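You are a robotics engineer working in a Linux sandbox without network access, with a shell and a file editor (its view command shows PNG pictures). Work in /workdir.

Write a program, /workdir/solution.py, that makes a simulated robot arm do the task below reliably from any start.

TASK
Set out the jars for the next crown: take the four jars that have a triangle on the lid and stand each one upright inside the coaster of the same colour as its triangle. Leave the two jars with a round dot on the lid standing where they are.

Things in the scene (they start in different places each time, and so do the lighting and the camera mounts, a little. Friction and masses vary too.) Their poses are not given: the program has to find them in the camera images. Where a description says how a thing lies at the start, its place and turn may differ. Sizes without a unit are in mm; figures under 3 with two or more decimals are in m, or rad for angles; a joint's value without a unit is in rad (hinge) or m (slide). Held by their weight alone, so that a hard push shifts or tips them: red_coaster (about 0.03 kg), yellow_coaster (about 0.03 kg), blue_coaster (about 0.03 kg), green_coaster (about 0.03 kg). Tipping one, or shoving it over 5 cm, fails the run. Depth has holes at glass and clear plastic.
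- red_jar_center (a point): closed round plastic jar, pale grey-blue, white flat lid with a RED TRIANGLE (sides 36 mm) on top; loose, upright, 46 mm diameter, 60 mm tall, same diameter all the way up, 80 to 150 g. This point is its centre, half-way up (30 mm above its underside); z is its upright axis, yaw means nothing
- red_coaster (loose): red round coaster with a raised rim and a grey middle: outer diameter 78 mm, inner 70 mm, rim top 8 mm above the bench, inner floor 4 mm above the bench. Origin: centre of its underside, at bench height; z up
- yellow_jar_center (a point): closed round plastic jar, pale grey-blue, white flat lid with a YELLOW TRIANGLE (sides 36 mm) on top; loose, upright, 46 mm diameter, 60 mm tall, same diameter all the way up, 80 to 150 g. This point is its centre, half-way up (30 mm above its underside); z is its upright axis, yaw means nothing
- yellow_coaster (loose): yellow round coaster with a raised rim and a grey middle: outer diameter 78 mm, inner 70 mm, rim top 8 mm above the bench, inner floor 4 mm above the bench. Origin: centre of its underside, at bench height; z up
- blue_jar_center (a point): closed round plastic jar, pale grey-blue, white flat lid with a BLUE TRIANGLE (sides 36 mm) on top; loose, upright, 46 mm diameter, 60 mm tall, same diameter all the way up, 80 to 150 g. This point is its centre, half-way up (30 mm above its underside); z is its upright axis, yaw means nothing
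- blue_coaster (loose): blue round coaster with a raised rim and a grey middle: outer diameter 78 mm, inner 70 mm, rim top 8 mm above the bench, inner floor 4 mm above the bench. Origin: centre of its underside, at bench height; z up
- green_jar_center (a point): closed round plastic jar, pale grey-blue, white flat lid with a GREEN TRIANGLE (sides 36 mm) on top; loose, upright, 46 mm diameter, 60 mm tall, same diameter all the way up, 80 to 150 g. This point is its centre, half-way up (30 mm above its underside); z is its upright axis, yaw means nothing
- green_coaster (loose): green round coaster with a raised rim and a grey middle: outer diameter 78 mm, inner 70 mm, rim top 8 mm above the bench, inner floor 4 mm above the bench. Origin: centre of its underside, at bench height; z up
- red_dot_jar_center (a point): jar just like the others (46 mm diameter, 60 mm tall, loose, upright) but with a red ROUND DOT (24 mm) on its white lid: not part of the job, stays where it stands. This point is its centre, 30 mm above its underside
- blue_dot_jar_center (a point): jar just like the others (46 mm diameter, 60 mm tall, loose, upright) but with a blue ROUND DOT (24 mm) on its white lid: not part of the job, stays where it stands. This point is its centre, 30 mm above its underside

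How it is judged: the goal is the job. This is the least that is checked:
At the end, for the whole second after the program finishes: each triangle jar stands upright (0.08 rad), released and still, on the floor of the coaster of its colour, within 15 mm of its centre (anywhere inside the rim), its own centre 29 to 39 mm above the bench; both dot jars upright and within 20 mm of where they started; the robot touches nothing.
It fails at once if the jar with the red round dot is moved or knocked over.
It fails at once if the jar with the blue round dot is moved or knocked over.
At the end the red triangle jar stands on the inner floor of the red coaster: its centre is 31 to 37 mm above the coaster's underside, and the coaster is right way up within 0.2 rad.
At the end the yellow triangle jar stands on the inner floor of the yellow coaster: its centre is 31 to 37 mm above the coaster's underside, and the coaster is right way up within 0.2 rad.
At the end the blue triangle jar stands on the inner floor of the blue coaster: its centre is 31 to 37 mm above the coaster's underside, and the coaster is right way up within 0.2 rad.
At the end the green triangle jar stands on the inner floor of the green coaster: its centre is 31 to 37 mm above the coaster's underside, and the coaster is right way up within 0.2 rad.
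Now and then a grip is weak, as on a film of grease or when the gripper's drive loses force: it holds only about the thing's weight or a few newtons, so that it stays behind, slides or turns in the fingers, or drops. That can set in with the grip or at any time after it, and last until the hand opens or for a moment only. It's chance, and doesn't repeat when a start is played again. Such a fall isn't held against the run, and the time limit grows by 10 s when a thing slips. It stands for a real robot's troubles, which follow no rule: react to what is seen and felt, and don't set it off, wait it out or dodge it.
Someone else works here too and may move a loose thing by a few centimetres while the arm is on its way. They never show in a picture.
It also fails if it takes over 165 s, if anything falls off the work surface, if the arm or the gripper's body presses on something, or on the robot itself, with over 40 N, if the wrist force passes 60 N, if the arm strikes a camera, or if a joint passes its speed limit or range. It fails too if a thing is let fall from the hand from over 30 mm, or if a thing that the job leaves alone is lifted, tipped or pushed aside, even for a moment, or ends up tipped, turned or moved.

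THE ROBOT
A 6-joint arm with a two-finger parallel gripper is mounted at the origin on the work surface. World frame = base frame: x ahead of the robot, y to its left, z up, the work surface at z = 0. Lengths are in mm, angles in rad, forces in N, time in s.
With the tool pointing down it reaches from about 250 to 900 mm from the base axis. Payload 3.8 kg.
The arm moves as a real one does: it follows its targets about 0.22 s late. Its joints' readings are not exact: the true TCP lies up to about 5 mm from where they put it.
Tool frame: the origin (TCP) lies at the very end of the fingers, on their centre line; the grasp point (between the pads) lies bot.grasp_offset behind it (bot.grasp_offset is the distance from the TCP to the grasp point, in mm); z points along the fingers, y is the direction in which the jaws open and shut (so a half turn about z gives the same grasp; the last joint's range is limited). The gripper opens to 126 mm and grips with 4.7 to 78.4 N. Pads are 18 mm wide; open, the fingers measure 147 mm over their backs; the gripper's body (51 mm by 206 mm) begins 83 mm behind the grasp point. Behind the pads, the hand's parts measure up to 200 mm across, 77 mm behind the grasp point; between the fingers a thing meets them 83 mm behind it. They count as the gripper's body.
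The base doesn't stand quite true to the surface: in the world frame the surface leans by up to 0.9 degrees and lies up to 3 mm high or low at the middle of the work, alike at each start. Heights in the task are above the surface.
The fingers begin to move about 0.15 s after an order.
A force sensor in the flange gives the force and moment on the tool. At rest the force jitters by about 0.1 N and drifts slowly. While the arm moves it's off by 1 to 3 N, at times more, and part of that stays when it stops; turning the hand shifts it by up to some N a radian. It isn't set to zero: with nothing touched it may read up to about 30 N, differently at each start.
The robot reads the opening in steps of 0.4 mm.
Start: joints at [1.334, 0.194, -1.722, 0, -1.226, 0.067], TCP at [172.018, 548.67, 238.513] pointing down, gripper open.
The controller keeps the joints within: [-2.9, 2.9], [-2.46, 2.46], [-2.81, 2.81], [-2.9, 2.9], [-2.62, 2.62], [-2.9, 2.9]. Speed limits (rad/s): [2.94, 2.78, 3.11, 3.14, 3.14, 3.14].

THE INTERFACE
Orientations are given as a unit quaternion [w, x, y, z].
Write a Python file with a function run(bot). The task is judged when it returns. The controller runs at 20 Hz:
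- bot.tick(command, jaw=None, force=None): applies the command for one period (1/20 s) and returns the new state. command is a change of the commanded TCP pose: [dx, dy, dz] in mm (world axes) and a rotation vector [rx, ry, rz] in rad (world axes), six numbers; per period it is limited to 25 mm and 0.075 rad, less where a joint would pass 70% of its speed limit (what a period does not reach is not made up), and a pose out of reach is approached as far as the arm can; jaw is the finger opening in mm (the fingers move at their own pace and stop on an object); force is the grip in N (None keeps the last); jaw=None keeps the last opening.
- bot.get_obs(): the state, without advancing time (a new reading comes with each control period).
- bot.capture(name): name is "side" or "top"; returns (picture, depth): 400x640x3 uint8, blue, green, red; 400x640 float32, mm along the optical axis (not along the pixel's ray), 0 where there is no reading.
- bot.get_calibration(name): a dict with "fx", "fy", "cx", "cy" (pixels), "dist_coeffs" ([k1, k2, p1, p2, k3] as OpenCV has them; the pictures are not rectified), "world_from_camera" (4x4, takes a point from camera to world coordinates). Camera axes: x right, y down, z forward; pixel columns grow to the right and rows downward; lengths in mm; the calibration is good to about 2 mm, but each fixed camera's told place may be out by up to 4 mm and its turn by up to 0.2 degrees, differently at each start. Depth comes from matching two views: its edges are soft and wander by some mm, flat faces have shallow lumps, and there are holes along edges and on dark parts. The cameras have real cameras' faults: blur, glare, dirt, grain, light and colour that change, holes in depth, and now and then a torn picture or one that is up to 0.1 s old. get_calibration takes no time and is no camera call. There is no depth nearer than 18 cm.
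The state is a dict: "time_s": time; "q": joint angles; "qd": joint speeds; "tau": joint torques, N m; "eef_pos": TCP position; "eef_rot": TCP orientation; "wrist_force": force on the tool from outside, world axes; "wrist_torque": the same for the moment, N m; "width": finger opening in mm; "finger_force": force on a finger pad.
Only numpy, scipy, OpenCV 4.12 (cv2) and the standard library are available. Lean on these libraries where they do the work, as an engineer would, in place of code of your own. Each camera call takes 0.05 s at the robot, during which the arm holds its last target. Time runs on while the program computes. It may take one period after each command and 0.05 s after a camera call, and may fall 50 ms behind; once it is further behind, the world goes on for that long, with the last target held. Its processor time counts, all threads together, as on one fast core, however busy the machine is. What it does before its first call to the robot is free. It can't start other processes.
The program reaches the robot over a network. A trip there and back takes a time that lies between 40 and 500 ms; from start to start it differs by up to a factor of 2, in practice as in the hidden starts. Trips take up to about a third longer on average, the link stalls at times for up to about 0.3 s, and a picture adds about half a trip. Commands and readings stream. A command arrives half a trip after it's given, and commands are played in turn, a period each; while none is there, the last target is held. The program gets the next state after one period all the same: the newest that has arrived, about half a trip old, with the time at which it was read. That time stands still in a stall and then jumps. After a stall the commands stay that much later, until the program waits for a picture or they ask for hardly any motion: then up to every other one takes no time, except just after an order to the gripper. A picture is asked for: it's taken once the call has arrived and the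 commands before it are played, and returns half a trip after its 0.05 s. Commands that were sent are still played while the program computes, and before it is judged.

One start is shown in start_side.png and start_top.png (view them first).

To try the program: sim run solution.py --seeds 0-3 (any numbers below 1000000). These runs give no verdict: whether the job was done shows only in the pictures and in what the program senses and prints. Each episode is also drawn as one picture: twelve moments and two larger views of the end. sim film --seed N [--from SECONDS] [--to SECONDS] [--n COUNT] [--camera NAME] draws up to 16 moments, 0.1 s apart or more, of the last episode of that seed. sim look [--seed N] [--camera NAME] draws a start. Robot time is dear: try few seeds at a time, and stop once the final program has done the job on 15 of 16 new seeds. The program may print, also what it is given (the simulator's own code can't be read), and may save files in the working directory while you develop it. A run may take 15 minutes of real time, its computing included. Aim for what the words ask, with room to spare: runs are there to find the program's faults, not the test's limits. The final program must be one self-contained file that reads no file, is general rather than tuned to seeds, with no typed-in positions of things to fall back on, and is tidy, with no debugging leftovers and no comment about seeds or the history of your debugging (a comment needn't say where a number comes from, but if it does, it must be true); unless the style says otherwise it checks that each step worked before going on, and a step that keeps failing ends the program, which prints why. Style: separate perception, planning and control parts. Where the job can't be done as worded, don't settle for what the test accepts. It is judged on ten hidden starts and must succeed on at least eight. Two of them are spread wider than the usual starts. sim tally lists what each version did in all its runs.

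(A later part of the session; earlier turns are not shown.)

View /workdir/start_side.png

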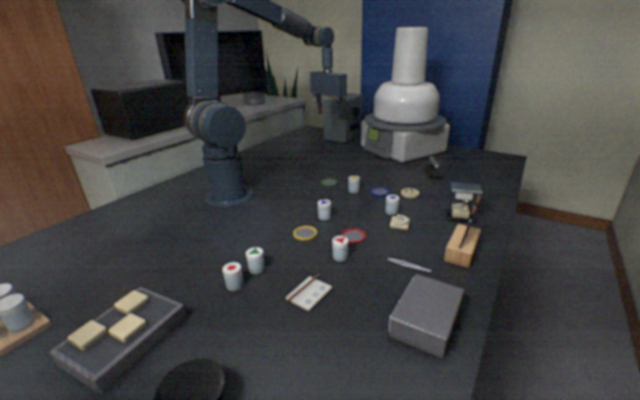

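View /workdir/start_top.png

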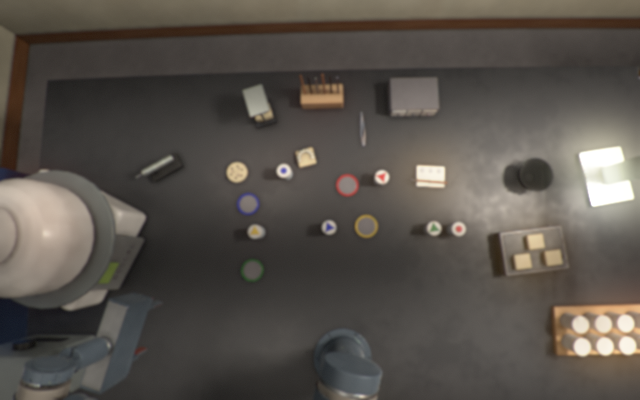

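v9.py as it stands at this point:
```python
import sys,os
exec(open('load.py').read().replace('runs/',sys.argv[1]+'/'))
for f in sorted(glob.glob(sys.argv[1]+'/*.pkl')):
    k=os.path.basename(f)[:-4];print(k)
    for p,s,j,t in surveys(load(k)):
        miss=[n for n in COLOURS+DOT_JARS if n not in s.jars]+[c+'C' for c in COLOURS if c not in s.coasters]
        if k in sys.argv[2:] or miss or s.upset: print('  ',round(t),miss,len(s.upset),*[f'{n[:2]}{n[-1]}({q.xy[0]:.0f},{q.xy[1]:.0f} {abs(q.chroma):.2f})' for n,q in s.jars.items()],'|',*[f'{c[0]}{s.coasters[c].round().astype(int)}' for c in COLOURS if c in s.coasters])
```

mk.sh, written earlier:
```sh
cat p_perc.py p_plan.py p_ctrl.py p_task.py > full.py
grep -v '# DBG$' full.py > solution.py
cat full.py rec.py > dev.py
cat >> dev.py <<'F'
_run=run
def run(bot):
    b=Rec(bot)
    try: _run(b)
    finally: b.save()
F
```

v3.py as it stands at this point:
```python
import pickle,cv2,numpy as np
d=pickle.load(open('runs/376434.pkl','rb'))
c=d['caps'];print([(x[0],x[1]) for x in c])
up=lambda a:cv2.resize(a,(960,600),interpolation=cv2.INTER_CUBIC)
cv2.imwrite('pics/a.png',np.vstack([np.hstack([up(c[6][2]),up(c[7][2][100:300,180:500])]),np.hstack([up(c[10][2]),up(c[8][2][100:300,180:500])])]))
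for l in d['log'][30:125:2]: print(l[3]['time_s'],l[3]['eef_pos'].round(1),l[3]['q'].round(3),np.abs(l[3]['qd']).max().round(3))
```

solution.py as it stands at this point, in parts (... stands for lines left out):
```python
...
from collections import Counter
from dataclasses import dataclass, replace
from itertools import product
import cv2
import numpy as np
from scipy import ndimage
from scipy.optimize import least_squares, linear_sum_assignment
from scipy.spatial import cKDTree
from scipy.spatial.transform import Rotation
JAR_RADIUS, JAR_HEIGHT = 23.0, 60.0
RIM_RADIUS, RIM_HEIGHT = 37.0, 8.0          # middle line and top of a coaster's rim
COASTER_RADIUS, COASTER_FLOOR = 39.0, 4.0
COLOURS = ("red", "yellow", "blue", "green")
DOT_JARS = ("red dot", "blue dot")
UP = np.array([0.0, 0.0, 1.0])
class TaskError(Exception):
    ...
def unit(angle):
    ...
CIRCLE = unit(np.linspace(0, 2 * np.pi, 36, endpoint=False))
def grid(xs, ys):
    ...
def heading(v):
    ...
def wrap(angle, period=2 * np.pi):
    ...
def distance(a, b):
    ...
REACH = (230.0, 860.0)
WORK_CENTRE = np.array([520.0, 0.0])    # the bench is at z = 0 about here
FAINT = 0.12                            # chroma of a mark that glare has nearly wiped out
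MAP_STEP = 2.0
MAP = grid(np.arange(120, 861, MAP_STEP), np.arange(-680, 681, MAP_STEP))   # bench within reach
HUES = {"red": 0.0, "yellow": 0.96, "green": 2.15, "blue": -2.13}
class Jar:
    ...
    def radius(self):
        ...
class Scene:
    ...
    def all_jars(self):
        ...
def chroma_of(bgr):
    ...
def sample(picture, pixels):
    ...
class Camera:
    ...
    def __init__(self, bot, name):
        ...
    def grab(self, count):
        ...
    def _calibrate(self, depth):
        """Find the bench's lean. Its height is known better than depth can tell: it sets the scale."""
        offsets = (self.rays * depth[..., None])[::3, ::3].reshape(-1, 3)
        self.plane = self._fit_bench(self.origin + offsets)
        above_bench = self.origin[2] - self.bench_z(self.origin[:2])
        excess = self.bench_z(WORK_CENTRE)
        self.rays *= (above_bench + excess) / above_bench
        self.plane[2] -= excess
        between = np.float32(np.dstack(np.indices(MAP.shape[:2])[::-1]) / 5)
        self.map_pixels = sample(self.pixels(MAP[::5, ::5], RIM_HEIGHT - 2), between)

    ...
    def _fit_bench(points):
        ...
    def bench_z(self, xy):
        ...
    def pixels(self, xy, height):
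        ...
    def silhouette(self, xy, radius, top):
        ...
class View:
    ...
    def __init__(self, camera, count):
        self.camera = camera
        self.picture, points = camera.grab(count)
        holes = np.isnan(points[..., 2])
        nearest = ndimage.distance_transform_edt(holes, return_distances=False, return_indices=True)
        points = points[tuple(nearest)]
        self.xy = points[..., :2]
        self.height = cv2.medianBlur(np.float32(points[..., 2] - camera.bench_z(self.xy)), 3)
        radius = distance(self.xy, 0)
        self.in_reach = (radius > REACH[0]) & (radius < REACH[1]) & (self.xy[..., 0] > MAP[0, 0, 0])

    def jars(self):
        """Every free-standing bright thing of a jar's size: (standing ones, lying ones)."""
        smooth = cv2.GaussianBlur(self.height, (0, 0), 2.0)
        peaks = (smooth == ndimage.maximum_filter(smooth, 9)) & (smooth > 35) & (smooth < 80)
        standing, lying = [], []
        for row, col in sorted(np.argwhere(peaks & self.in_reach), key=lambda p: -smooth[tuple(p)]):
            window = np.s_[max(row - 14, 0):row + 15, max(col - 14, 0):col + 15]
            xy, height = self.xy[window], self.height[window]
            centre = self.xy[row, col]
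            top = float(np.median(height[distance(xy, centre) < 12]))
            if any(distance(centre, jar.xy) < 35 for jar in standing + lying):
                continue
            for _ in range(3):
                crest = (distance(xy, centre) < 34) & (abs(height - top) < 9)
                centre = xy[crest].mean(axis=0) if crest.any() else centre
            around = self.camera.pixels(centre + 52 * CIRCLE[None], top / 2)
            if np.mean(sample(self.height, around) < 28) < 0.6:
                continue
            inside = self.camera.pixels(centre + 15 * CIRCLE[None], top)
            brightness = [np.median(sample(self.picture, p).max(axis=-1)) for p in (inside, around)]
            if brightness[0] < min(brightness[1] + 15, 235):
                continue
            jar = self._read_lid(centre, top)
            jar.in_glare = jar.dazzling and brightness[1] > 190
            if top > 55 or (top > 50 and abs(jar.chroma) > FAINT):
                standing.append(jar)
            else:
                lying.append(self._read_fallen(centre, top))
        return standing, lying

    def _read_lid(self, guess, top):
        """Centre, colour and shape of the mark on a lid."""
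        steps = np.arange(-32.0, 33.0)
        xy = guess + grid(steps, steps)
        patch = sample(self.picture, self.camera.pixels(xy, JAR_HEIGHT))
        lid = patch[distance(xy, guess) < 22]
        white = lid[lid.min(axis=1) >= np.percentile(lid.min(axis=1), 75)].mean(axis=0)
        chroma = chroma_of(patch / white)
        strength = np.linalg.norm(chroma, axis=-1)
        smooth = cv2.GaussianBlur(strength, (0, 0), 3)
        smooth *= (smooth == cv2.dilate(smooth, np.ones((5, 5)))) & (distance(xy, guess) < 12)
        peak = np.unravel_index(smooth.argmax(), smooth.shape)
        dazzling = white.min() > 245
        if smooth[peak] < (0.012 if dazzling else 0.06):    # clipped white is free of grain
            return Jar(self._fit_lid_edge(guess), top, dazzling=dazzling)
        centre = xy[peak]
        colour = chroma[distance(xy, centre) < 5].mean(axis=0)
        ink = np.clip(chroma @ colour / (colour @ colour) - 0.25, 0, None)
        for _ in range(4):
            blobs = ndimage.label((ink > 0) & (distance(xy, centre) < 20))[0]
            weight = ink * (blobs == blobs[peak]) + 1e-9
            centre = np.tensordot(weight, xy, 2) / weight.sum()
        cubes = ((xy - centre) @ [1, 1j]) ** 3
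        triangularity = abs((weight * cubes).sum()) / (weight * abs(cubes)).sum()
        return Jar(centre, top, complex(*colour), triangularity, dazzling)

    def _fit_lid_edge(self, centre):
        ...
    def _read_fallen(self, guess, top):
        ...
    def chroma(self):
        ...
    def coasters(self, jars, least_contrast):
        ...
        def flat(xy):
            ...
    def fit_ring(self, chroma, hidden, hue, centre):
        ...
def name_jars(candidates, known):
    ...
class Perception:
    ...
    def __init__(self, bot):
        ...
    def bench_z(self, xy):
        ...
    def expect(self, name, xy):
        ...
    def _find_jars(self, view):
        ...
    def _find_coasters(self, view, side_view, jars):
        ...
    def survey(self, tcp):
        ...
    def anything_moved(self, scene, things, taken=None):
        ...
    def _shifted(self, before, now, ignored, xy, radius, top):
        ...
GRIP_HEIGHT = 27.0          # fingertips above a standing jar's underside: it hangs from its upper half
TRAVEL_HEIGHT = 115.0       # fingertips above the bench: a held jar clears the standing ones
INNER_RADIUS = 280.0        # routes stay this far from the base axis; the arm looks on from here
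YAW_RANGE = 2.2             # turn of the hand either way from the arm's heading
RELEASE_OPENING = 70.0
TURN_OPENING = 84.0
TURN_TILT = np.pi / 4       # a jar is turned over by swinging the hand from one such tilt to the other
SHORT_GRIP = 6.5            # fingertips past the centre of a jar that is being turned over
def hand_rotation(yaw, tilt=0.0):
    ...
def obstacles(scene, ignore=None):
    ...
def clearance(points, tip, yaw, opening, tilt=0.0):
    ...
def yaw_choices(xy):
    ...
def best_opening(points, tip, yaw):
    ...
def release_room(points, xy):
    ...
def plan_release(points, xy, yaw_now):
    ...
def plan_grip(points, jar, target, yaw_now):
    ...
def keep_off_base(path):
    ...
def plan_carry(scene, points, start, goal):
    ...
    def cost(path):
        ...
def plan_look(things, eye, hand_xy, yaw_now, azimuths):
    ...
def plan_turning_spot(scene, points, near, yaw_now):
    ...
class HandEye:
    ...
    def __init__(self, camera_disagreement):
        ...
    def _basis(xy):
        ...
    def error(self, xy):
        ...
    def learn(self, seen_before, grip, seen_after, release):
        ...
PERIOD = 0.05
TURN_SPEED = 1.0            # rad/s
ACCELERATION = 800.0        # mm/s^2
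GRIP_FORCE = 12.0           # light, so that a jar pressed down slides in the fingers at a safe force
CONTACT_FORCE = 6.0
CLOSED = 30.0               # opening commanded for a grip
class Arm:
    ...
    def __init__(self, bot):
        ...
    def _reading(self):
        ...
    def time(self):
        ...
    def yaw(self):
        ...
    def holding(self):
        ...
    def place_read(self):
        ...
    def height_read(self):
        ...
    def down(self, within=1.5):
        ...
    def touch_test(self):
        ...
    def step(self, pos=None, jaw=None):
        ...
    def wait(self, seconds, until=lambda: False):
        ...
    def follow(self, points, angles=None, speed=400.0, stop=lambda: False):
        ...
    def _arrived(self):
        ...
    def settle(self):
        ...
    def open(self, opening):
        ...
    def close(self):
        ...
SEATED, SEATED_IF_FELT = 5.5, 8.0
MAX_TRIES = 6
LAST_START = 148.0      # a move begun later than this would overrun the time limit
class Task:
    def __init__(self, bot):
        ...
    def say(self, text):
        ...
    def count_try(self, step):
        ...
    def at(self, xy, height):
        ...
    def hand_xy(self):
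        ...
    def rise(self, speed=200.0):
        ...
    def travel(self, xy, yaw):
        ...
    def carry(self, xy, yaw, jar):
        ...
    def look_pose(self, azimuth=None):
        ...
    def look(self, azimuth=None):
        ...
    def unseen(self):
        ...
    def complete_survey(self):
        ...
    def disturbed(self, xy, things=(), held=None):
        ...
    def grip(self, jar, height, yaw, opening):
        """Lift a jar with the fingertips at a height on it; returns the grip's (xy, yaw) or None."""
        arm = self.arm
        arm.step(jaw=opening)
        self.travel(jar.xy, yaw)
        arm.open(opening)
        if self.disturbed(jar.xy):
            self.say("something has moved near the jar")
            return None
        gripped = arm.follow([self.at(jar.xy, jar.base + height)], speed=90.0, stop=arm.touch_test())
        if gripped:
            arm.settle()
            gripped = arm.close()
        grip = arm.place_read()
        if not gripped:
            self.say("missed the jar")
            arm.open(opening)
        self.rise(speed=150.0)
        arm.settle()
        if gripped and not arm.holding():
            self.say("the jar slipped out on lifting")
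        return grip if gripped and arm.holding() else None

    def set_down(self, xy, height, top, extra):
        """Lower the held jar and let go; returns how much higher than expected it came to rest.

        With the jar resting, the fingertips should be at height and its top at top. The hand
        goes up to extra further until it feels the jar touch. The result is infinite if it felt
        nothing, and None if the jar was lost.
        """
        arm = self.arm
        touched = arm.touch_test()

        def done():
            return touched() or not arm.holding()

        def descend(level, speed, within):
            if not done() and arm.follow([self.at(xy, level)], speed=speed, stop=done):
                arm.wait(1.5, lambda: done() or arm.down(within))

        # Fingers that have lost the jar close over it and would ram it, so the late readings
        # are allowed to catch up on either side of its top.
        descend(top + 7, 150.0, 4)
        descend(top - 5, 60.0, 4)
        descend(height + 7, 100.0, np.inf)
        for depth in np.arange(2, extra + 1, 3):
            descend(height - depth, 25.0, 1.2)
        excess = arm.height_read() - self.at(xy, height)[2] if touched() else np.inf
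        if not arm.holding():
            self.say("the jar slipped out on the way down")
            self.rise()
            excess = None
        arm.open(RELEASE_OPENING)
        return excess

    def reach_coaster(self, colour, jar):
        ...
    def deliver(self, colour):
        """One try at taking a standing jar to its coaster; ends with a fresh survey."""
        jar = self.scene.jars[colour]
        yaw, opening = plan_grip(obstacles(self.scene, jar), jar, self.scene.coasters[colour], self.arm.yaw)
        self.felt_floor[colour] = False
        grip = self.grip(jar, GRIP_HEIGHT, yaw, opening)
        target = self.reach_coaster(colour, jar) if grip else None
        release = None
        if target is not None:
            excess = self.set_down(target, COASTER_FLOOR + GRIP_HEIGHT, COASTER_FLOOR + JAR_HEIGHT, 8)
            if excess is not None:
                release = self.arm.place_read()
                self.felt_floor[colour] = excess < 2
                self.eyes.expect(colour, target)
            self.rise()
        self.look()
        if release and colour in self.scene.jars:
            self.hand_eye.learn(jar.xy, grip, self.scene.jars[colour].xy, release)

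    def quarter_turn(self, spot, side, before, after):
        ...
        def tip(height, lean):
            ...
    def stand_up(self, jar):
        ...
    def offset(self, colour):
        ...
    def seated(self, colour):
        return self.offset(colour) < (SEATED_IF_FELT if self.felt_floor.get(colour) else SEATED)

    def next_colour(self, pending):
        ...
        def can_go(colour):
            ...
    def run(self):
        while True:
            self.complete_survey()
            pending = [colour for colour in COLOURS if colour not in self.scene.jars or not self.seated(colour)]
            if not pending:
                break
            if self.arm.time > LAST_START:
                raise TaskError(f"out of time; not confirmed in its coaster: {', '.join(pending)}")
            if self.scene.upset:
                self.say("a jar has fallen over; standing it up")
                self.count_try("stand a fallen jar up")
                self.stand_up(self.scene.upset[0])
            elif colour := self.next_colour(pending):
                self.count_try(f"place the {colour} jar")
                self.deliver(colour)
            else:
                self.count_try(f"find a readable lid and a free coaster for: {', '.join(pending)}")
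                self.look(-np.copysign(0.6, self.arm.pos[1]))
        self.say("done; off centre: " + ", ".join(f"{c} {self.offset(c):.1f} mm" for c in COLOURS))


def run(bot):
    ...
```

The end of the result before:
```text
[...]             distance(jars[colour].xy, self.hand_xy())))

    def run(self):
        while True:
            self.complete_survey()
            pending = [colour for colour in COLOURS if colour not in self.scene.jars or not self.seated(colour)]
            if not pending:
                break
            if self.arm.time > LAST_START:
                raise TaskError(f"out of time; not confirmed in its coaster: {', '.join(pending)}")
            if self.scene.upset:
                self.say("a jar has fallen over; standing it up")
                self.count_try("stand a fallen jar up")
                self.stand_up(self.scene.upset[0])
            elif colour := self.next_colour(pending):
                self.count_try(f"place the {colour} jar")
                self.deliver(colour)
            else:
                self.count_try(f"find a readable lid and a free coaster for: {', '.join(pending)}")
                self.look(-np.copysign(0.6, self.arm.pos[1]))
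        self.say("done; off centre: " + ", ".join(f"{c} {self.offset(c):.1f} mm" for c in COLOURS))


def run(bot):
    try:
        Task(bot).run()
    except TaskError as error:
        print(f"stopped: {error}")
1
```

```bash
cd /workdir; mkdir -p b4; mv runs/* b4/; cat > v13.py <<'E'
import os
for D in ('b1','b2','b4'):
    exec(open('load.py').read().replace('runs/',D+'/'))
    raw=[];oj=View.jars
    def spy(s):
        r=oj(s);raw[:]=[(j,j.chroma,j.triangularity) for j in r[0]];return r
    View.jars=spy
    for f in sorted(glob.glob(D+'/*.pkl')):
        k=os.path.basename(f)[:-4];out=[]
        for p,s,j,t in surveys(load(k)):
            for n,q in s.jars.items():
                for jj,c,tr in raw:
                    if jj is q and abs(c)<0.07: out.append(f'{n}:{abs(c):.3f}/h{np.angle(c):.2f}/t{tr:.2f}')
        if out: print(k,*out)
E
python3 v13.py; sed -n 305,715p solution.py
```

```text
367976 yellow:0.041/h1.05/t0.41 red dot:0.016/h0.52/t0.03 yellow:0.017/h1.05/t0.31 red dot:0.000/h0.00/t0.00 yellow:0.026/h1.05/t0.32 red dot:0.028/h0.46/t0.03 yellow:0.033/h1.05/t0.30 red dot:0.038/h0.45/t0.02 yellow:0.027/h1.05/t0.32 red dot:0.000/h0.00/t0.00 red dot:0.068/h0.35/t0.02 red dot:0.033/h0.45/t0.04 red dot:0.033/h0.44/t0.05
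367976 yellow:0.039/h1.05/t0.40 red dot:0.046/h0.40/t0.02 yellow:0.055/h1.05/t0.41 red dot:0.022/h0.51/t0.09 yellow:0.043/h1.05/t0.40 red dot:0.049/h0.44/t0.03 red dot:0.058/h0.36/t0.01
        return found

    def fit_ring(self, chroma, hidden, hue, centre):
        """Fit a circle to the ridge of a colour; returns (contrast along most of it, centre)."""
        rays, radii = unit(np.linspace(0, 2 * np.pi, 60, endpoint=False)), np.arange(26.0, 49.0)
        for _ in range(3):
            pixels = self.camera.pixels(centre + rays[:, None] * radii[:, None], RIM_HEIGHT - 2)
            visible = sample(hidden, pixels)[:, 4:].max(axis=1) < 0.5
            if visible.sum() < 18:
                return 0, centre
            colours = sample(chroma, pixels)[visible]
            colours -= colours[:, -1:]
            profile = colours @ hue
            ridge = np.clip(profile - 0.5 * profile.max(axis=1, keepdims=True), 1e-6, None)
            points = centre + rays[visible] * (ridge @ radii / ridge.sum(axis=1))[:, None]
            centre = least_squares(lambda c: distance(points, c) - RIM_RADIUS + 0.5, centre,
                                   loss="cauchy").x
        rim = colours[:, 9:13].mean(axis=1)
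        purity = rim @ hue - abs(rim @ [-hue[1], hue[0]])
        return np.percentile(purity - np.maximum(profile[:, 0], 0), 30), centre


def name_jars(candidates, known):
    """Match lids to the six known marks; a mark that no lid fits is left out."""
    names = COLOURS + DOT_JARS
    cost = np.ones((len(names), len(candidates) + len(names)))
    for (i, name), (j, jar) in product(enumerate(names), enumerate(candidates)):
        colour = name.split()[0]
        if not jar.chroma:
            # Glare wipes out marks, the yellow one first. Otherwise this is a jar's underside.
            faded = jar.in_glare or (jar.dazzling and (name not in known or abs(known[name].chroma) < FAINT))
            cost[i, j] = (0.6 if colour == "yellow" else 0.9) if faded else 3.0
            continue
        tolerance = 0.8 if abs(jar.chroma) > FAINT else 1.3
        cost[i, j] = abs(wrap(np.angle(jar.chroma) - HUES[colour])) / tolerance
        if colour in ("red", "blue"):
            likeness = np.clip((jar.triangularity - 0.08) / 0.2, 0, 1)
            cost[i, j] += 1.2 * (likeness if name in DOT_JARS else 1 - likeness)
    rows, cols = linear_sum_assignment(cost)
    return {names[i]: candidates[j] for i, j in zip(rows, cols) if j < len(candidates)}


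class Perception:
    """Surveys the bench and remembers enough to see through spells of glare."""

    def __init__(self, bot):
        self.top, self.side = Camera(bot, "top"), Camera(bot, "side")
        self.lookalikes = None      # clutter that looked like an upset jar before any was touched
        self.disagreement = None    # where the top camera puts things, less where the side one does
        self.known_jars, self.known_coasters = {}, {}

    def bench_z(self, xy):
        return (self.top.bench_z(xy) + self.side.bench_z(xy)) / 2

    def expect(self, name, xy):
        """Note that the robot has put a jar at xy."""
        self.known_jars[name] = replace(self.known_jars[name], xy=xy)

    def _find_jars(self, view):
        standing, lying = view.jars()
        for jar, known in product(standing, self.known_jars.values()):
            faded = abs(jar.chroma) < min(FAINT, abs(known.chroma))
            if faded and jar.dazzling and distance(jar.xy, known.xy) < 15:
                jar.chroma, jar.triangularity = known.chroma, known.triangularity
        jars = name_jars(standing, self.known_jars)
        self.known_jars.update(jars)
        jars.update({name: jar for name, jar in self.known_jars.items() if name in DOT_JARS})
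        upset = lying + [jar for jar in standing if not jar.chroma and jar not in jars.values()]
        if self.lookalikes is None:
            self.lookalikes = [jar.xy for jar in upset]
        if all(colour in jars for colour in COLOURS):
            return jars, []
        return jars, [jar for jar in upset if all(distance(jar.xy, xy) > 40 for xy in self.lookalikes)]

    def _find_coasters(self, view, side_view, jars):
        """From the top; failing that from the side; failing that where they were last seen."""
        found = view.coasters(jars, 4)
        if self.disagreement is None:
            chroma, hidden = side_view.chroma(), np.float32(side_view.height > 22)
            gaps = []
            for colour, xy in found.items():
                contrast, centre = side_view.fit_ring(chroma, hidden, unit(HUES[colour]), xy)
                if contrast > 10 and distance(xy, centre) < 18:
                    gaps.append(xy - centre)
            self.disagreement = np.median(gaps, axis=0) if gaps else np.zeros(2)
        if len(found) < len(COLOURS):
            for colour, xy in side_view.coasters(jars, 12).items():
                known, xy = self.known_coasters.get(colour), xy + self.disagreement
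                if colour not in found and (known is None or 10 < distance(xy, known) < 60):
                    found[colour] = xy
        self.known_coasters.update(found)
        return dict(self.known_coasters)

    def survey(self, tcp):
        """Find everything on the bench; tcp tells which points are the robot itself."""
        view, side_view = View(self.top, 3), View(self.side, 3 if self.side.plane is None else 1)
        jars, upset = self._find_jars(view)
        coasters = self._find_coasters(view, side_view, [*jars.values(), *upset])
        solid = view.height > 11
        for jar in [*jars.values(), *upset]:
            solid &= ~self.top.silhouette(jar.xy, jar.radius + 12, jar.top)
            if any(distance(jar.xy, xy) < COASTER_RADIUS for xy in coasters.values()):
                # It is higher than was assumed, so it lies nearer the camera along its ray.
                jar.base = COASTER_FLOOR
                towards_camera = self.top.origin - np.r_[jar.xy, JAR_HEIGHT]
                jar.xy = jar.xy + jar.base * towards_camera[:2] / towards_camera[2]

        cloud = np.dstack([view.xy, view.height])[solid]
        along = np.clip(cloud[:, :2] @ tcp[:2] / (tcp[:2] @ tcp[:2]), -1, 1)
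        off_arm = distance(cloud[:, :2], along[:, None] * tcp[:2])
        robot = ((off_arm < 130) & (cloud[:, 2] > 72)) | (distance(cloud[:, :2], 0) < 200)
        return Scene(jars, upset, coasters, cloud[~robot & (cloud[:, 2] < 300)], side_view)

    def anything_moved(self, scene, things, taken=None):
        """Whether the side camera sees one of the (xy, radius, top) things off its surveyed place.

        taken is a jar that the robot itself has removed since the survey.
        """
        ignored = np.zeros((400, 640), bool)
        if taken is not None:
            ignored = self.side.silhouette(taken.xy, taken.radius + 12, taken.top + 10)
        for _ in range(2):      # a second picture rules out a torn one
            now = View(self.side, 1)
            if not any(self._shifted(scene.side_view, now, ignored, *thing) for thing in things):
                return False
        return True

    def _shifted(self, before, now, ignored, xy, radius, top):
        """Match the unhidden part of a thing's old image against the new picture."""
        eye, reach = self.side.origin[:2], 8
        lead = radius + (22 if top > 22 else 0)     # keeps a tall thing from hiding itself
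        in_front = (before.height > 22) & (distance(before.xy, eye) < distance(xy, eye) - lead)
        hidden = cv2.dilate(np.uint8(in_front | (now.height > 74)), np.ones((5, 5))) > 0
        mask = cv2.dilate(np.uint8(self.side.silhouette(xy, radius, top)), np.ones((5, 5)))
        mask[hidden | ignored] = 0
        mask = np.pad(mask[reach:-reach, reach:-reach], reach)
        if mask.sum() < 60:
            return False
        x, y, w, h = cv2.boundingRect(mask)
        scores = np.nan_to_num(cv2.matchTemplate(
            now.picture[y - reach:y + h + reach, x - reach:x + w + reach],
            before.picture[y:y + h, x:x + w], cv2.TM_CCOEFF_NORMED, mask=mask[y:y + h, x:x + w]))
        in_place = scores[reach - 1:reach + 2, reach - 1:reach + 2].max()
        return in_place < max(0.75, scores.max() - 0.01)


# ---------------------------------------------------------------------------------------------
# Planning
# ---------------------------------------------------------------------------------------------

GRIP_HEIGHT = 27.0          # fingertips above a standing jar's underside: it hangs from its upper half
TRAVEL_HEIGHT = 115.0       # fingertips above the bench: a held jar clears the standing ones
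INNER_RADIUS = 280.0        # routes stay this far from the base axis; the arm looks on from here
YAW_RANGE = 2.2             # turn of the hand either way from the arm's heading
RELEASE_OPENING = 70.0
TURN_OPENING = 84.0
TURN_TILT = np.pi / 4       # a jar is turned over by swinging the hand from one such tilt to the other
SHORT_GRIP = 6.5            # fingertips past the centre of a jar that is being turned over


def hand_rotation(yaw, tilt=0.0):
    """Fingers down with tool x along yaw; tilt swings the fingertips towards that heading."""
    return Rotation.from_euler("xyz", [np.pi, -tilt, yaw])


def obstacles(scene, ignore=None):
    """Points (x, y, height) on top of everything but the ignored jar."""
    points = [scene.clutter]
    for jar in scene.all_jars():
        if jar is not ignore:
            disc = jar.xy + np.vstack([jar.radius * CIRCLE, 0.5 * jar.radius * CIRCLE[::3]])
            points.append(np.c_[disc, np.full(len(disc), jar.top)])
    return np.vstack(points)


def clearance(points, tip, yaw, opening, tilt=0.0):
    """Least distance from the points to the hand as it comes in along its axis to tip."""
    near = points[distance(points[:, :2], tip[:2]) < 260]
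    x, y, z = hand_rotation(yaw, tilt).inv().apply(near - tip).T if len(near) else np.zeros((3, 0))
    jaw = opening / 2
    # Half thickness, inner and outer half span, and start behind the tip: pads, finger roots, body.
    parts = ((11, jaw, jaw + 11, 0), (16, jaw, jaw + 26, 45), (26, 0, 103, 88))
    least = 100.0
    for thickness, inner, outer, start in parts:
        gaps = np.maximum([abs(x) - thickness, np.maximum(inner - abs(y), abs(y) - outer), z + start], 0)
        least = np.linalg.norm(gaps, axis=0).min(initial=least)
    return least


def yaw_choices(xy):
    return np.array([yaw for yaw in np.arange(-20, 21) * np.pi / 16
                     if abs(yaw - heading(xy)) < YAW_RANGE])


def best_opening(points, tip, yaw):
    """(merit, opening) that shares the room fairly between the jar and its neighbours."""
    options = []
    for opening in (66.0, 80.0, 94.0, 108.0):
        outside, inside = clearance(points, tip, yaw, opening), opening / 2 - JAR_RADIUS
        options.append((min(outside, inside) + 0.2 * min(outside, 40), opening))
    return max(options)


def release_room(points, xy):
    """The yaws at which a jar can be set down at xy, and the room at each up to what is ample."""
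    yaws, tip = yaw_choices(xy), np.r_[xy, GRIP_HEIGHT - 3]
    return yaws, np.minimum([clearance(points, tip, yaw, RELEASE_OPENING) for yaw in yaws], 25)


def plan_release(points, xy, yaw_now):
    yaws, room = release_room(points, xy)
    return yaws[np.argmax(room - 4 * abs(yaws - yaw_now))]


def plan_grip(points, jar, target, yaw_now):
    """(yaw, opening) with room at the jar and, with little turning in between, at the target."""
    release_yaws, room = release_room(points, target)
    options = []
    for yaw in yaw_choices(jar.xy):
        merit, opening = best_opening(points, np.r_[jar.xy, jar.base + GRIP_HEIGHT - 3], yaw)
        merit += (room - 4 * abs(release_yaws - yaw)).max() - 1.5 * abs(yaw - yaw_now)
        options.append((merit, yaw, opening))
    return max(options)[1:]


def keep_off_base(path):
    return path * np.maximum(1, INNER_RADIUS / distance(path, 0))[:, None]


def plan_carry(scene, points, start, goal):
    """A smooth route over clear bench, so that a jar that slips out lands flat and on nothing."""
    share = np.linspace(0, 1, 40)[:, None]
    line = start + share * (goal - start)
    sideways = unit(heading(goal - start) + np.pi / 2)
    rims = [xy + COASTER_RADIUS * CIRCLE for xy in scene.coasters.values() if distance(xy, goal) > 30]
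    tall = cKDTree(points[points[:, 2] > 40, :2])
    low = cKDTree(np.vstack([points[:, :2], *rims]))

    def cost(path):
        risk = (10 * np.clip(1 - tall.query(path, distance_upper_bound=70)[0] / 70, 0, 1) ** 2
                + 3 * np.clip(1 - low.query(path, distance_upper_bound=45)[0] / 45, 0, 1)
                + 10 * (distance(path, 0) > 760))
        return distance(path[1:], path[:-1]) @ (1 + risk[1:])

    bends = np.linspace(-1, 1, 9) * min(0.8 * distance(start, goal), 260)
    return min((keep_off_base(line + 3 * share * (1 - share) * ((1 - share) * a + share * b) * sideways)
                for a, b in product(bends, bends)), key=cost)


def plan_look(things, eye, hand_xy, yaw_now, azimuths):
    """A place near the base and a yaw, quick to reach, where the arm hides no thing from the eye."""
    span = np.linspace(-1, 1, 7)[:, None]
    options = []
    for azimuth, turn in product(azimuths, np.linspace(-1.2, 1.2, 7)):
        xy = INNER_RADIUS * unit(azimuth)
        yaw = np.clip(yaw_now + turn, azimuth - YAW_RANGE, azimuth + YAW_RANGE)
        body = xy + 103 * span * unit(yaw + np.pi / 2)
        wrist = xy + (30 + 70 * span) * unit(azimuth + np.pi / 2)
        shadow = np.vstack([eye[:2] + (part - eye[:2]) * eye[2] / (eye[2] - TRAVEL_HEIGHT - height)
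                            for part, height in ((body, 150), (wrist, 330))])
        gaps = distance(things[:, None], shadow).min(axis=1)
        seconds = max(distance(xy, hand_xy) / 400, abs(yaw - yaw_now)) + 0.2 * abs(yaw - yaw_now)
        options.append((seconds + np.maximum(105 - gaps, 0).sum() / 10, xy, yaw))
    return min(options, key=lambda option: option[0])[1:]


def plan_turning_spot(scene, points, near, yaw_now):
    """A clear place and a yaw at which the hand can tilt both ways.

    The tilt is nearly sideways to the arm, where the wrist stays bent and within its range.
    """
    rims = [xy + COASTER_RADIUS * CIRCLE for xy in scene.coasters.values()]
    taken = cKDTree(np.vstack([points[:, :2], *rims]))
    options = []
    for radius, azimuth, side in product(np.arange(340, 600, 30), np.linspace(-0.75, 0.75, 13), (-1, 1)):
        spot, yaw = radius * unit(azimuth), azimuth + side * 1.25
        free = taken.query(spot)[0] - JAR_HEIGHT
        if free > 0:
            room = min(clearance(points, np.r_[spot, 16], yaw, TURN_OPENING, tilt)
                       for tilt in (-TURN_TILT, 0, TURN_TILT))
            if room > 10:
                merit = min(room, free + 10, 40) - 0.01 * distance(spot, near) - 2 * abs(yaw - yaw_now)
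                options.append((merit, spot, yaw))
    if not options:
        raise TaskError("no clear place on the bench to stand a fallen jar up")
    return max(options, key=lambda option: option[0])[1:]


class HandEye:
    """Kalman estimate of where the top camera sees the TCP, less where the arm reads it.

    Its terms are a shift in x and y, the arm's error along and across its reach, and the
    camera's scale error per 400 mm.
    """

    def __init__(self, camera_disagreement):
        # The truth lies between the two cameras, and this arm reaches a little less far than it reads.
        self.terms = np.r_[0.45 * camera_disagreement, -4.0, 1.0, 0.0]
        self.covariance = np.diag([2.0, 2.0, 2.5, 1.5, 1.2]) ** 2

    @staticmethod
    def _basis(xy):
        x, y = np.moveaxis(xy / distance(xy, 0)[..., None], -1, 0)
        u, v = np.moveaxis((xy - WORK_CENTRE) / 400, -1, 0)
        one, zero = np.ones_like(x), np.zeros_like(x)
        return np.stack([np.stack([one, zero, x, -y, u], -1), np.stack([zero, one, y, x, v], -1)], -2)

    def error(self, xy):
        return self._basis(xy) @ self.terms

    def learn(self, seen_before, grip, seen_after, release):
        """Use where a jar was seen before and after a move, and the (xy, yaw) of grip and release.

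        The jaws centre a jar only across the pads; an error along them is carried to the release.
        """
        (grip_xy, grip_yaw), (release_xy, release_yaw) = grip, release
        carried = np.outer(unit(release_yaw), unit(grip_yaw))
        model = self._basis(seen_after) - carried @ self._basis(seen_before)
        surprise = seen_after - release_xy - carried @ (seen_before - grip_xy) - model @ self.terms
        if np.linalg.norm(surprise) < 12:   # more than that is a disturbance
            spread = model @ self.covariance @ model.T + 1.2 ** 2 * np.eye(2)
            gain = self.covariance @ model.T @ np.linalg.inv(spread)
            self.terms = self.terms + gain @ surprise
            self.covariance += np.diag([0.5, 0.5, 0, 0, 0]) - gain @ model @ self.covariance


# ---------------------------------------------------------------------------------------------
# Control
# ---------------------------------------------------------------------------------------------

PERIOD = 0.05
TURN_SPEED = 1.0            # rad/s
ACCELERATION = 800.0        # mm/s^2
GRIP_FORCE = 12.0           # light, so that a jar pressed down slides in the fingers at a safe force
CONTACT_FORCE = 6.0
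CLOSED = 30.0               # opening commanded for a grip


class Arm:
    """Streams smooth motions of the TCP position and the hand's (yaw, tilt), and works the jaws."""

    def __init__(self, bot):
        self.bot = bot
        self.state = bot.get_obs()
        self.pos, self.rot = self._reading()
        self.angles = np.array([heading(self.rot.apply([1, 0, 0])), 0.0])

    def _reading(self):
        return (np.array(self.state["eef_pos"], float),
                Rotation.from_quat(self.state["eef_rot"], scalar_first=True))

    @property
    def time(self):
        return self.state["time_s"]

    @property
    def yaw(self):
        return self.angles[0]

    def holding(self):
        """Whether anything, even a jar pinched by its edge, keeps the closed fingers apart."""
        return self.state["width"] > CLOSED + 3

    def place_read(self):
        """(xy, yaw) of the hand as the arm reads it."""
        return self._reading()[0][:2], self.yaw

    def height_read(self):
        return self.state["eef_pos"][2]

    def down(self, within=1.5):
        """Whether the readings have come down to the commanded height."""
        return self.height_read() < self.pos[2] + within

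    def touch_test(self):
        """A function that tells whether something pushes up on the hand, compared with now."""
        zero = self.state["wrist_force"][2]
        return lambda: self.state["wrist_force"][2] - zero > CONTACT_FORCE

    def step(self, pos=None, jaw=None):
        """One control period towards pos and the current angles."""
        pos = self.pos if pos is None else np.array(pos, float)
        turn = (hand_rotation(*self.angles) * self.rot.inv()).as_rotvec()
        turn *= min(1, 0.07 / max(np.linalg.norm(turn), 1e-9))
        self.state = self.bot.tick(np.r_[pos - self.pos, turn], jaw=jaw,
                                   force=None if jaw is None else GRIP_FORCE)
        self.pos, self.rot = pos, Rotation.from_rotvec(turn) * self.rot

    def wait(self, seconds, until=lambda: False):
        """Hold still until the condition is met or the readings have advanced by this long."""
        end = self.time + seconds
        while self.time < end and not until():
            self.step()
        return until()

    def follow(self, points, angles=None, speed=400.0, stop=lambda: False):
        """Move along a polyline while turning to angles; False if stop() cut it short."""
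        points = np.vstack([self.pos, points])
        first = self.angles
        turn = np.zeros(2) if angles is None else np.subtract(angles, first)
        lengths = np.r_[0, np.cumsum(distance(points[1:], points[:-1]) + 1e-6)]
        cruise = max(lengths[-1] / speed, np.linalg.norm(turn) / TURN_SPEED,
                     np.sqrt(lengths[-1] / ACCELERATION))
        ramp = max(lengths[-1] / cruise / ACCELERATION, min(np.linalg.norm(turn), 0.3))
        progress = np.cumsum(np.convolve(*(np.ones(int(t / PERIOD) + 1) for t in (cruise, ramp))))
        for share in progress / progress[-1]:
            self.angles = first + share * turn
            self.step([np.interp(share * lengths[-1], lengths, axis) for axis in points.T])
            if stop():
                return False
        return True
```

```bash
cd /workdir; python3 - <<'E'
def sub(s,a,b):
    assert a in s,a
    return s.replace(a,b)
s=open('p_perc.py').read()
s=sub(s,'''            if np.mean(sample(self.height, around) < 28) < 0.6:
''','''            surroundings = sample(self.height, around)
            if np.mean(surroundings < 28) < 0.6:
''')
s=sub(s,'''            if top > 55 or (top > 50 and abs(jar.chroma) > FAINT):
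''','''            clear_mark = abs(jar.chroma) > FAINT
            if surroundings.max() > 160 and not clear_mark:     # perhaps half hidden by the arm
                continue
            if top > 55 or (top > 50 and clear_mark):
''')
s=sub(s,'''        return jars, [jar for jar in upset if all(distance(jar.xy, xy) > 40 for xy in self.lookalikes)]
''','''        left_alone = self.lookalikes + [jars[name].xy for name in DOT_JARS if name in jars]
        return jars, [jar for jar in upset if all(distance(jar.xy, xy) > 40 for xy in left_alone)]
''')
s=sub(s,'''            faded = jar.in_glare or (jar.dazzling and (name not in known or abs(known[name].chroma) < FAINT))
''','''            seen_clearly = name in known and abs(known[name].chroma) > FAINT
            faded = jar.in_glare or (jar.dazzling and not seen_clearly)
''')
s=sub(s,'''        found = view.coasters(jars, 4)
        if self.disagreement is None:
            chroma, hidden = side_view.chroma(), np.float32(side_view.height > 22)
            gaps = []
            for colour, xy in found.items():
                contrast, centre = side_view.fit_ring(chroma, hidden, unit(HUES[colour]), xy)
                if contrast > 10 and distance(xy, centre) < 18:
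                    gaps.append(xy - centre)
            self.disagreement = np.median(gaps, axis=0) if gaps else np.zeros(2)
''','''        found = view.coasters(jars, least_contrast=4)
        if self.disagreement is None:
            self.disagreement = side_view.disagreement(found)
''')
s=sub(s,"side_view.coasters(jars, 12)","side_view.coasters(jars, least_contrast=12)")
s=sub(s,'''    def fit_ring(''','''    def disagreement(self, coasters):
        """Where another camera found the coasters, less where this one finds them."""
        chroma, hidden, gaps = self.chroma(), np.float32(self.height > 22), []
        for colour, xy in coasters.items():
            contrast, centre = self.fit_ring(chroma, hidden, unit(HUES[colour]), xy)
            if contrast > 10 and distance(xy, centre) < 18:
                gaps.append(xy - centre)
        return np.median(gaps, axis=0) if gaps else np.zeros(2)

    def fit_ring(''').replace("fit_ring","_fit_ring")
s=sub(s,'''    def _read_lid(''','''    def _read_lid(''')
s=sub(s,"        self.camera = camera\n","        self.camera = camera\n")
s=sub(s,"        between = np.float32(","        # Where MAP lies in the picture, interpolated between every fifth point.\n        between = np.float32(")
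open('p_perc.py','w').write(s)

s=open('p_plan.py').read()
a=s.index("    tall = cKDTree"); b=s.index("        return distance(path[1:], path[:-1]) @")
s=s[:a]+'''    in_the_way = cKDTree(points[points[:, 2] > 78, :2])
    tall = cKDTree(points[points[:, 2] > 40, :2])
    low = cKDTree(np.vstack([points[:, :2], *rims]))

    def cost(path):
        def nearness(tree, reach):
            return np.clip(1 - tree.query(path, distance_upper_bound=reach)[0] / reach, 0, 1)

        risk = (100 * nearness(in_the_way, 130) + 10 * nearness(tall, 70) ** 2 + 3 * nearness(low, 45)
                + 10 * (distance(path, 0) > 760))
'''+s[b:]
open('p_plan.py','w').write(s)

s=open('p_task.py').read()
s=sub(s,'''        arm = self.arm
        touched = arm.touch_test()

        def done():''','''        arm = self.arm
        pushed, highest_touch = arm.touch_test(), self.at(xy, top)[2]

        def touched():
            return pushed() and arm.height_read() < highest_touch

        def done():''')
s=sub(s,'''        jar = self.scene.jars[colour]
        yaw, opening = plan_grip(obstacles(self.scene, jar), jar, self.scene.coasters[colour], self.arm.yaw)
''','''        jar, coaster = self.scene.jars[colour], self.scene.coasters[colour]
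        yaw, opening = plan_grip(obstacles(self.scene, jar), jar, coaster, self.arm.yaw)
''')
s=sub(s,'''            pending = [colour for colour in COLOURS if colour not in self.scene.jars or not self.seated(colour)]
''','''            pending = [colour for colour in COLOURS if not self.seated(colour)]
''')
s=sub(s,'''        return self.offset(colour) < (SEATED_IF_FELT if self.felt_floor.get(colour) else SEATED)
''','''        allowed = SEATED_IF_FELT if self.felt_floor.get(colour) else SEATED
        return colour in self.scene.jars and self.offset(colour) < allowed
''')
s=sub(s,"        self.say(\"done; off","        self.say(\"done; off")
s=sub(s,"        self.felt_floor[colour] = False\n","        self.say(f\"taking the {colour} jar to its coaster\")\n        self.felt_floor[colour] = False\n")
open('p_task.py','w').write(s)
E
sh mk.sh; grep -n "dbg\|DBG\|seed" solution.py; python3 -m py_compile solution.py; sim run solution.py --seeds 200-215 | grep -v "taking the\|drawn\|printed" | cut -c1-220
```

```text
seed 200: ran (68.53 s, 1.49 s of it while the program computed)
  peaks (forces smoothed over 0.04 s; joint_speed as a share of its limit): {'wrist_N': 24.44, 'joint_speed': 0.3}
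      65.6 s  done; off centre: red 2.0 mm, yellow 0.4 mm, blue 1.1 mm, green 0.4 mm
seed 201: ran (67.62 s, 1.86 s of it while the program computed)
  peaks (forces smoothed over 0.04 s; joint_speed as a share of its limit): {'wrist_N': 27.31, 'joint_speed': 0.34}
      65.0 s  done; off centre: red 0.1 mm, yellow 1.9 mm, blue 1.4 mm, green 5.3 mm
seed 202: ran (66.58 s, 1.36 s of it while the program computed)
  peaks (forces smoothed over 0.04 s; joint_speed as a share of its limit): {'wrist_N': 26.38, 'joint_speed': 0.45}
      64.2 s  done; off centre: red 1.8 mm, yellow 2.2 mm, blue 2.6 mm, green 1.5 mm
seed 203: ran (79.0 s, 1.92 s of it while the program computed)
  peaks (forces smoothed over 0.04 s; joint_speed as a share of its limit): {'wrist_N': 24.96, 'joint_speed': 0.41}; upsets: ['red_jar was moved 23 mm at 3.8 s']
       4.6 s  something has moved near the jar
      76.0 s  done; off centre: red 3.8 mm, yellow 3.1 mm, blue 2.9 mm, green 1.7 mm
seed 204: ran (65.36 s, 2.62 s of it while the program computed)
  peaks (forces smoothed over 0.04 s; joint_speed as a share of its limit): {'wrist_N': 26.76, 'joint_speed': 0.31}
      62.7 s  done; off centre: red 2.0 mm, yellow 1.8 mm, blue 0.6 mm, green 0.7 mm
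seed 205: ran (81.53 s, 2.83 s of it while the program computed)
  peaks (forces smoothed over 0.04 s; joint_speed as a share of its limit): {'wrist_N': 24.75, 'joint_speed': 0.3}; upsets: ['red_jar was moved 21 mm at 3.4 s']
       4.3 s  something has moved near the jar
      29.9 s  the jar slipped out on lifting
      79.0 s  done; off centre: red 2.3 mm, yellow 3.6 mm, blue 2.1 mm, green 0.9 mm
seed 206: ran (67.26 s, 1.24 s of it while the program computed)
  peaks (forces smoothed over 0.04 s; joint_speed as a share of its limit): {'wrist_N': 23.31, 'joint_speed': 0.36}; upsets: ['red_jar was moved 22 mm at 5.8 s']
      64.6 s  done; off centre: red 1.4 mm, yellow 1.6 mm, blue 0.9 mm, green 3.0 mm
seed 207: ran (83.16 s, 1.99 s of it while the program computed)
  peaks (forces smoothed over 0.04 s; joint_speed as a share of its limit): {'wrist_N': 25.57, 'joint_speed': 0.31}; upsets: ['red_jar was moved 16 mm at 18.1 s']
      43.1 s  the jar slipped out on lifting
      80.4 s  done; off centre: red 0.9 mm, yellow 1.8 mm, blue 1.9 mm, green 5.0 mm
seed 208: ran (71.15 s, 1.27 s of it while the program computed)
  peaks (forces smoothed over 0.04 s; joint_speed as a share of its limit): {'wrist_N': 25.07, 'joint_speed': 0.43}
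      68.2 s  done; off centre: red 0.9 mm, yellow 0.7 mm, blue 1.5 mm, green 2.3 mm
seed 209: ran (71.93 s, 1.07 s of it while the program computed)
  peaks (forces smoothed over 0.04 s; joint_speed as a share of its limit): {'wrist_N': 24.68, 'joint_speed': 0.48}
      69.0 s  done; off centre: red 1.0 mm, yellow 0.8 mm, blue 0.8 mm, green 2.4 mm
seed 210: ran (79.23 s, 1.68 s of it while the program computed)
  peaks (forces smoothed over 0.04 s; joint_speed as a share of its limit): {'wrist_N': 24.0, 'joint_speed': 0.33}; upsets: ['red_jar was moved 23 mm at 4.6 s']
       5.5 s  something has moved near the jar
      76.2 s  done; off centre: red 0.8 mm, yellow 1.4 mm, blue 1.4 mm, green 2.1 mm
seed 211: ran (66.27 s, 1.74 s of it while the program computed)
  peaks (forces smoothed over 0.04 s; joint_speed as a share of its limit): {'wrist_N': 24.68, 'joint_speed': 0.4}; upsets: ['red_jar was moved 22 mm at 35.7 s']
      63.7 s  done; off centre: red 1.6 mm, yellow 5.0 mm, blue 0.8 mm, green 0.6 mm
seed 212: ran (62.58 s, 1.39 s of it while the program computed)
  peaks (forces smoothed over 0.04 s; joint_speed as a share of its limit): {'wrist_N': 24.01, 'joint_speed': 0.34}
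      60.0 s  done; off centre: red 1.1 mm, yellow 1.6 mm, blue 4.7 mm, green 1.7 mm
seed 213: ran (66.53 s, 1.2 s of it while the program computed)
  peaks (forces smoothed over 0.04 s; joint_speed as a share of its limit): {'wrist_N': 25.61, 'joint_speed': 0.4}
      64.1 s  done; off centre: red 1.5 mm, yellow 2.3 mm, blue 4.4 mm, green 2.3 mm
seed 214: ran (71.43 s, 1.49 s of it while the program computed)
  peaks (forces smoothed over 0.04 s; joint_speed as a share of its limit): {'wrist_N': 24.99, 'joint_speed': 0.39}; upsets: ['red_jar was moved 24 mm at 3.0 s']
       3.9 s  something has moved near the jar
      68.9 s  done; off centre: red 2.1 mm, yellow 1.3 mm, blue 4.9 mm, green 1.8 mm
seed 215: ran (64.74 s, 1.41 s of it while the program computed)
  peaks (forces smoothed over 0.04 s; joint_speed as a share of its limit): {'wrist_N': 24.8, 'joint_speed': 0.35}; upsets: ['red_jar was moved 25 mm at 8.5 s']
      62.3 s  done; off centre: red 2.2 mm, yellow 1.3 mm, blue 2.4 mm, green 1.8 mm
16 run
```

```bash
cd /workdir; python3 - <<'E'
import cv2,glob,numpy as np
ims=[]
for s in range(200,216):
    im=cv2.imread(sorted(glob.glob(f'pics/film_*_{s}.png'))[-1]);c=cv2.resize(im[810:1010,130:480],None,fx=1.4,fy=1.4,interpolation=cv2.INTER_CUBIC)
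    cv2.putText(c,str(s),(5,20),0,.6,(0,255,255),2);ims.append(c)
cv2.imwrite('pics/a.png',np.vstack([np.hstack(ims[i:i+4]) for i in range(0,16,4)]))
E
python3 v9.py b3 | cut -c1-28 | awk 'NF==1{print;n=0;next} n++<2'; sim tally | tail -8; wc -l solution.py
```

View /workdir/pics/a.png

```text
358619
   36 ['yellow'] 1 red(546,-
   52 ['yellow'] 1 red(502,-
361683
   34 ['green'] 1 red(488,-1
370126
   37 ['blue'] 1 red(391,359
   53 ['blue'] 1 red(391,359
376434
   34 ['green'] 1 red(564,23
392124
   35 ['green'] 1 red(514,-3
398162
   30 ['yellow'] 0 red(505,-
   33 ['yellow'] 1 red(505,-
version 2, e1.py: 1 runs, on seeds 0; peak wrist force 22 N, highest fall 0 mm, largest shift of a thing to be left alone 0 mm
version 3, dev.py: 4 runs, on seeds 0-3; peak wrist force 27 N, highest fall 0 mm, largest shift of a thing to be left alone 0 mm
version 4, e2.py: 4 runs, on seeds 4-7; peak wrist force 30 N, highest fall 8 mm, largest shift of a thing to be left alone 0 mm
version 5, dev.py: 8 runs, on seeds 10-17; peak wrist force 28 N, highest fall 0 mm, largest shift of a thing to be left alone 0 mm
version 6, dev.py: 8 runs, on seeds 0,2-3,5,10-11,17,20; peak wrist force 28 N, highest fall 0 mm, largest shift of a thing to be left alone 0 mm
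version 7, e3.py: 6 runs, on seeds 0,4-7,21; peak wrist force 27 N, highest fall 62 mm, largest shift of a thing to be left alone 0 mm
version 8, dev.py: 12 runs, on seeds 100-111; peak wrist force 27 N, highest fall 0 mm, largest shift of a thing to be left alone 0 mm
version 9, solution.py as it stands: 16 runs, on seeds 200-215; peak wrist force 27 N, highest fall 0 mm, largest shift of a thing to be left alone 0 mm
1061 solution.py
```

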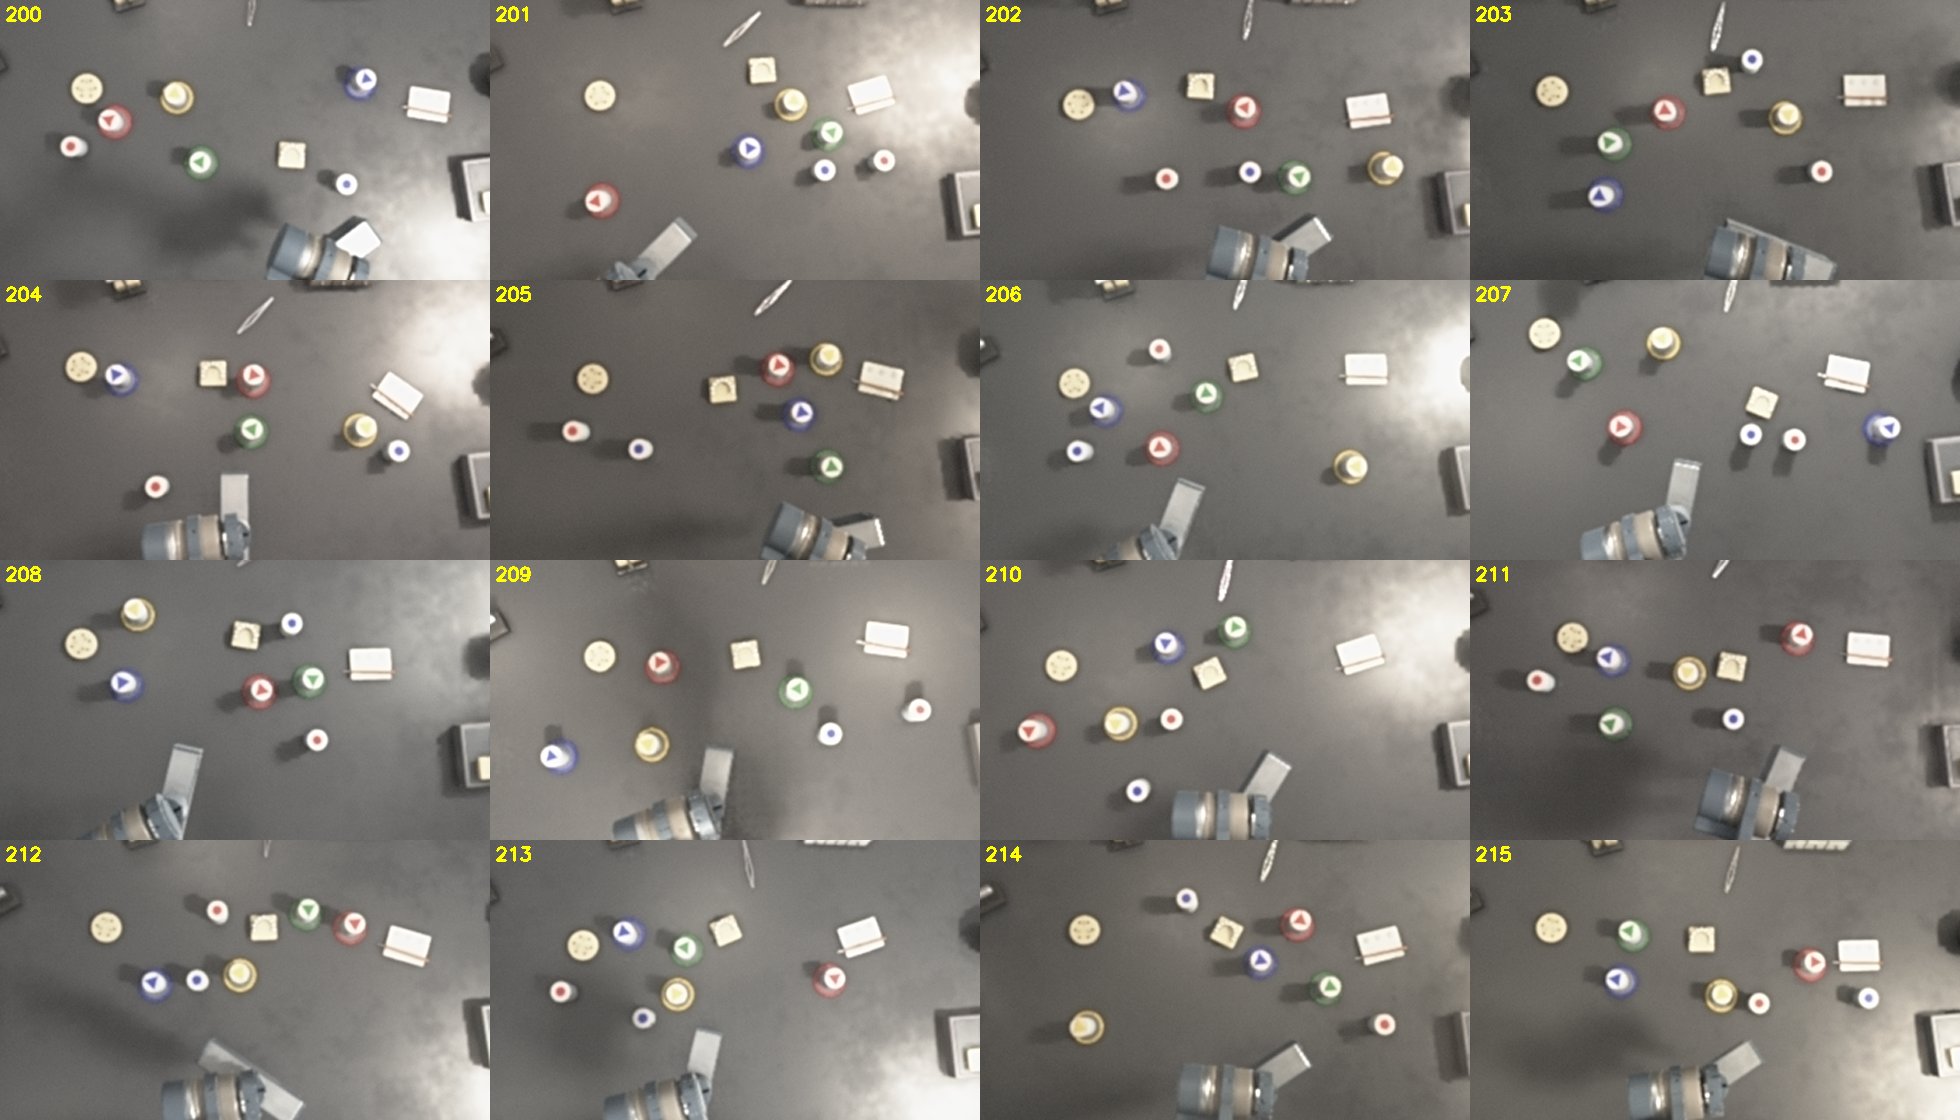

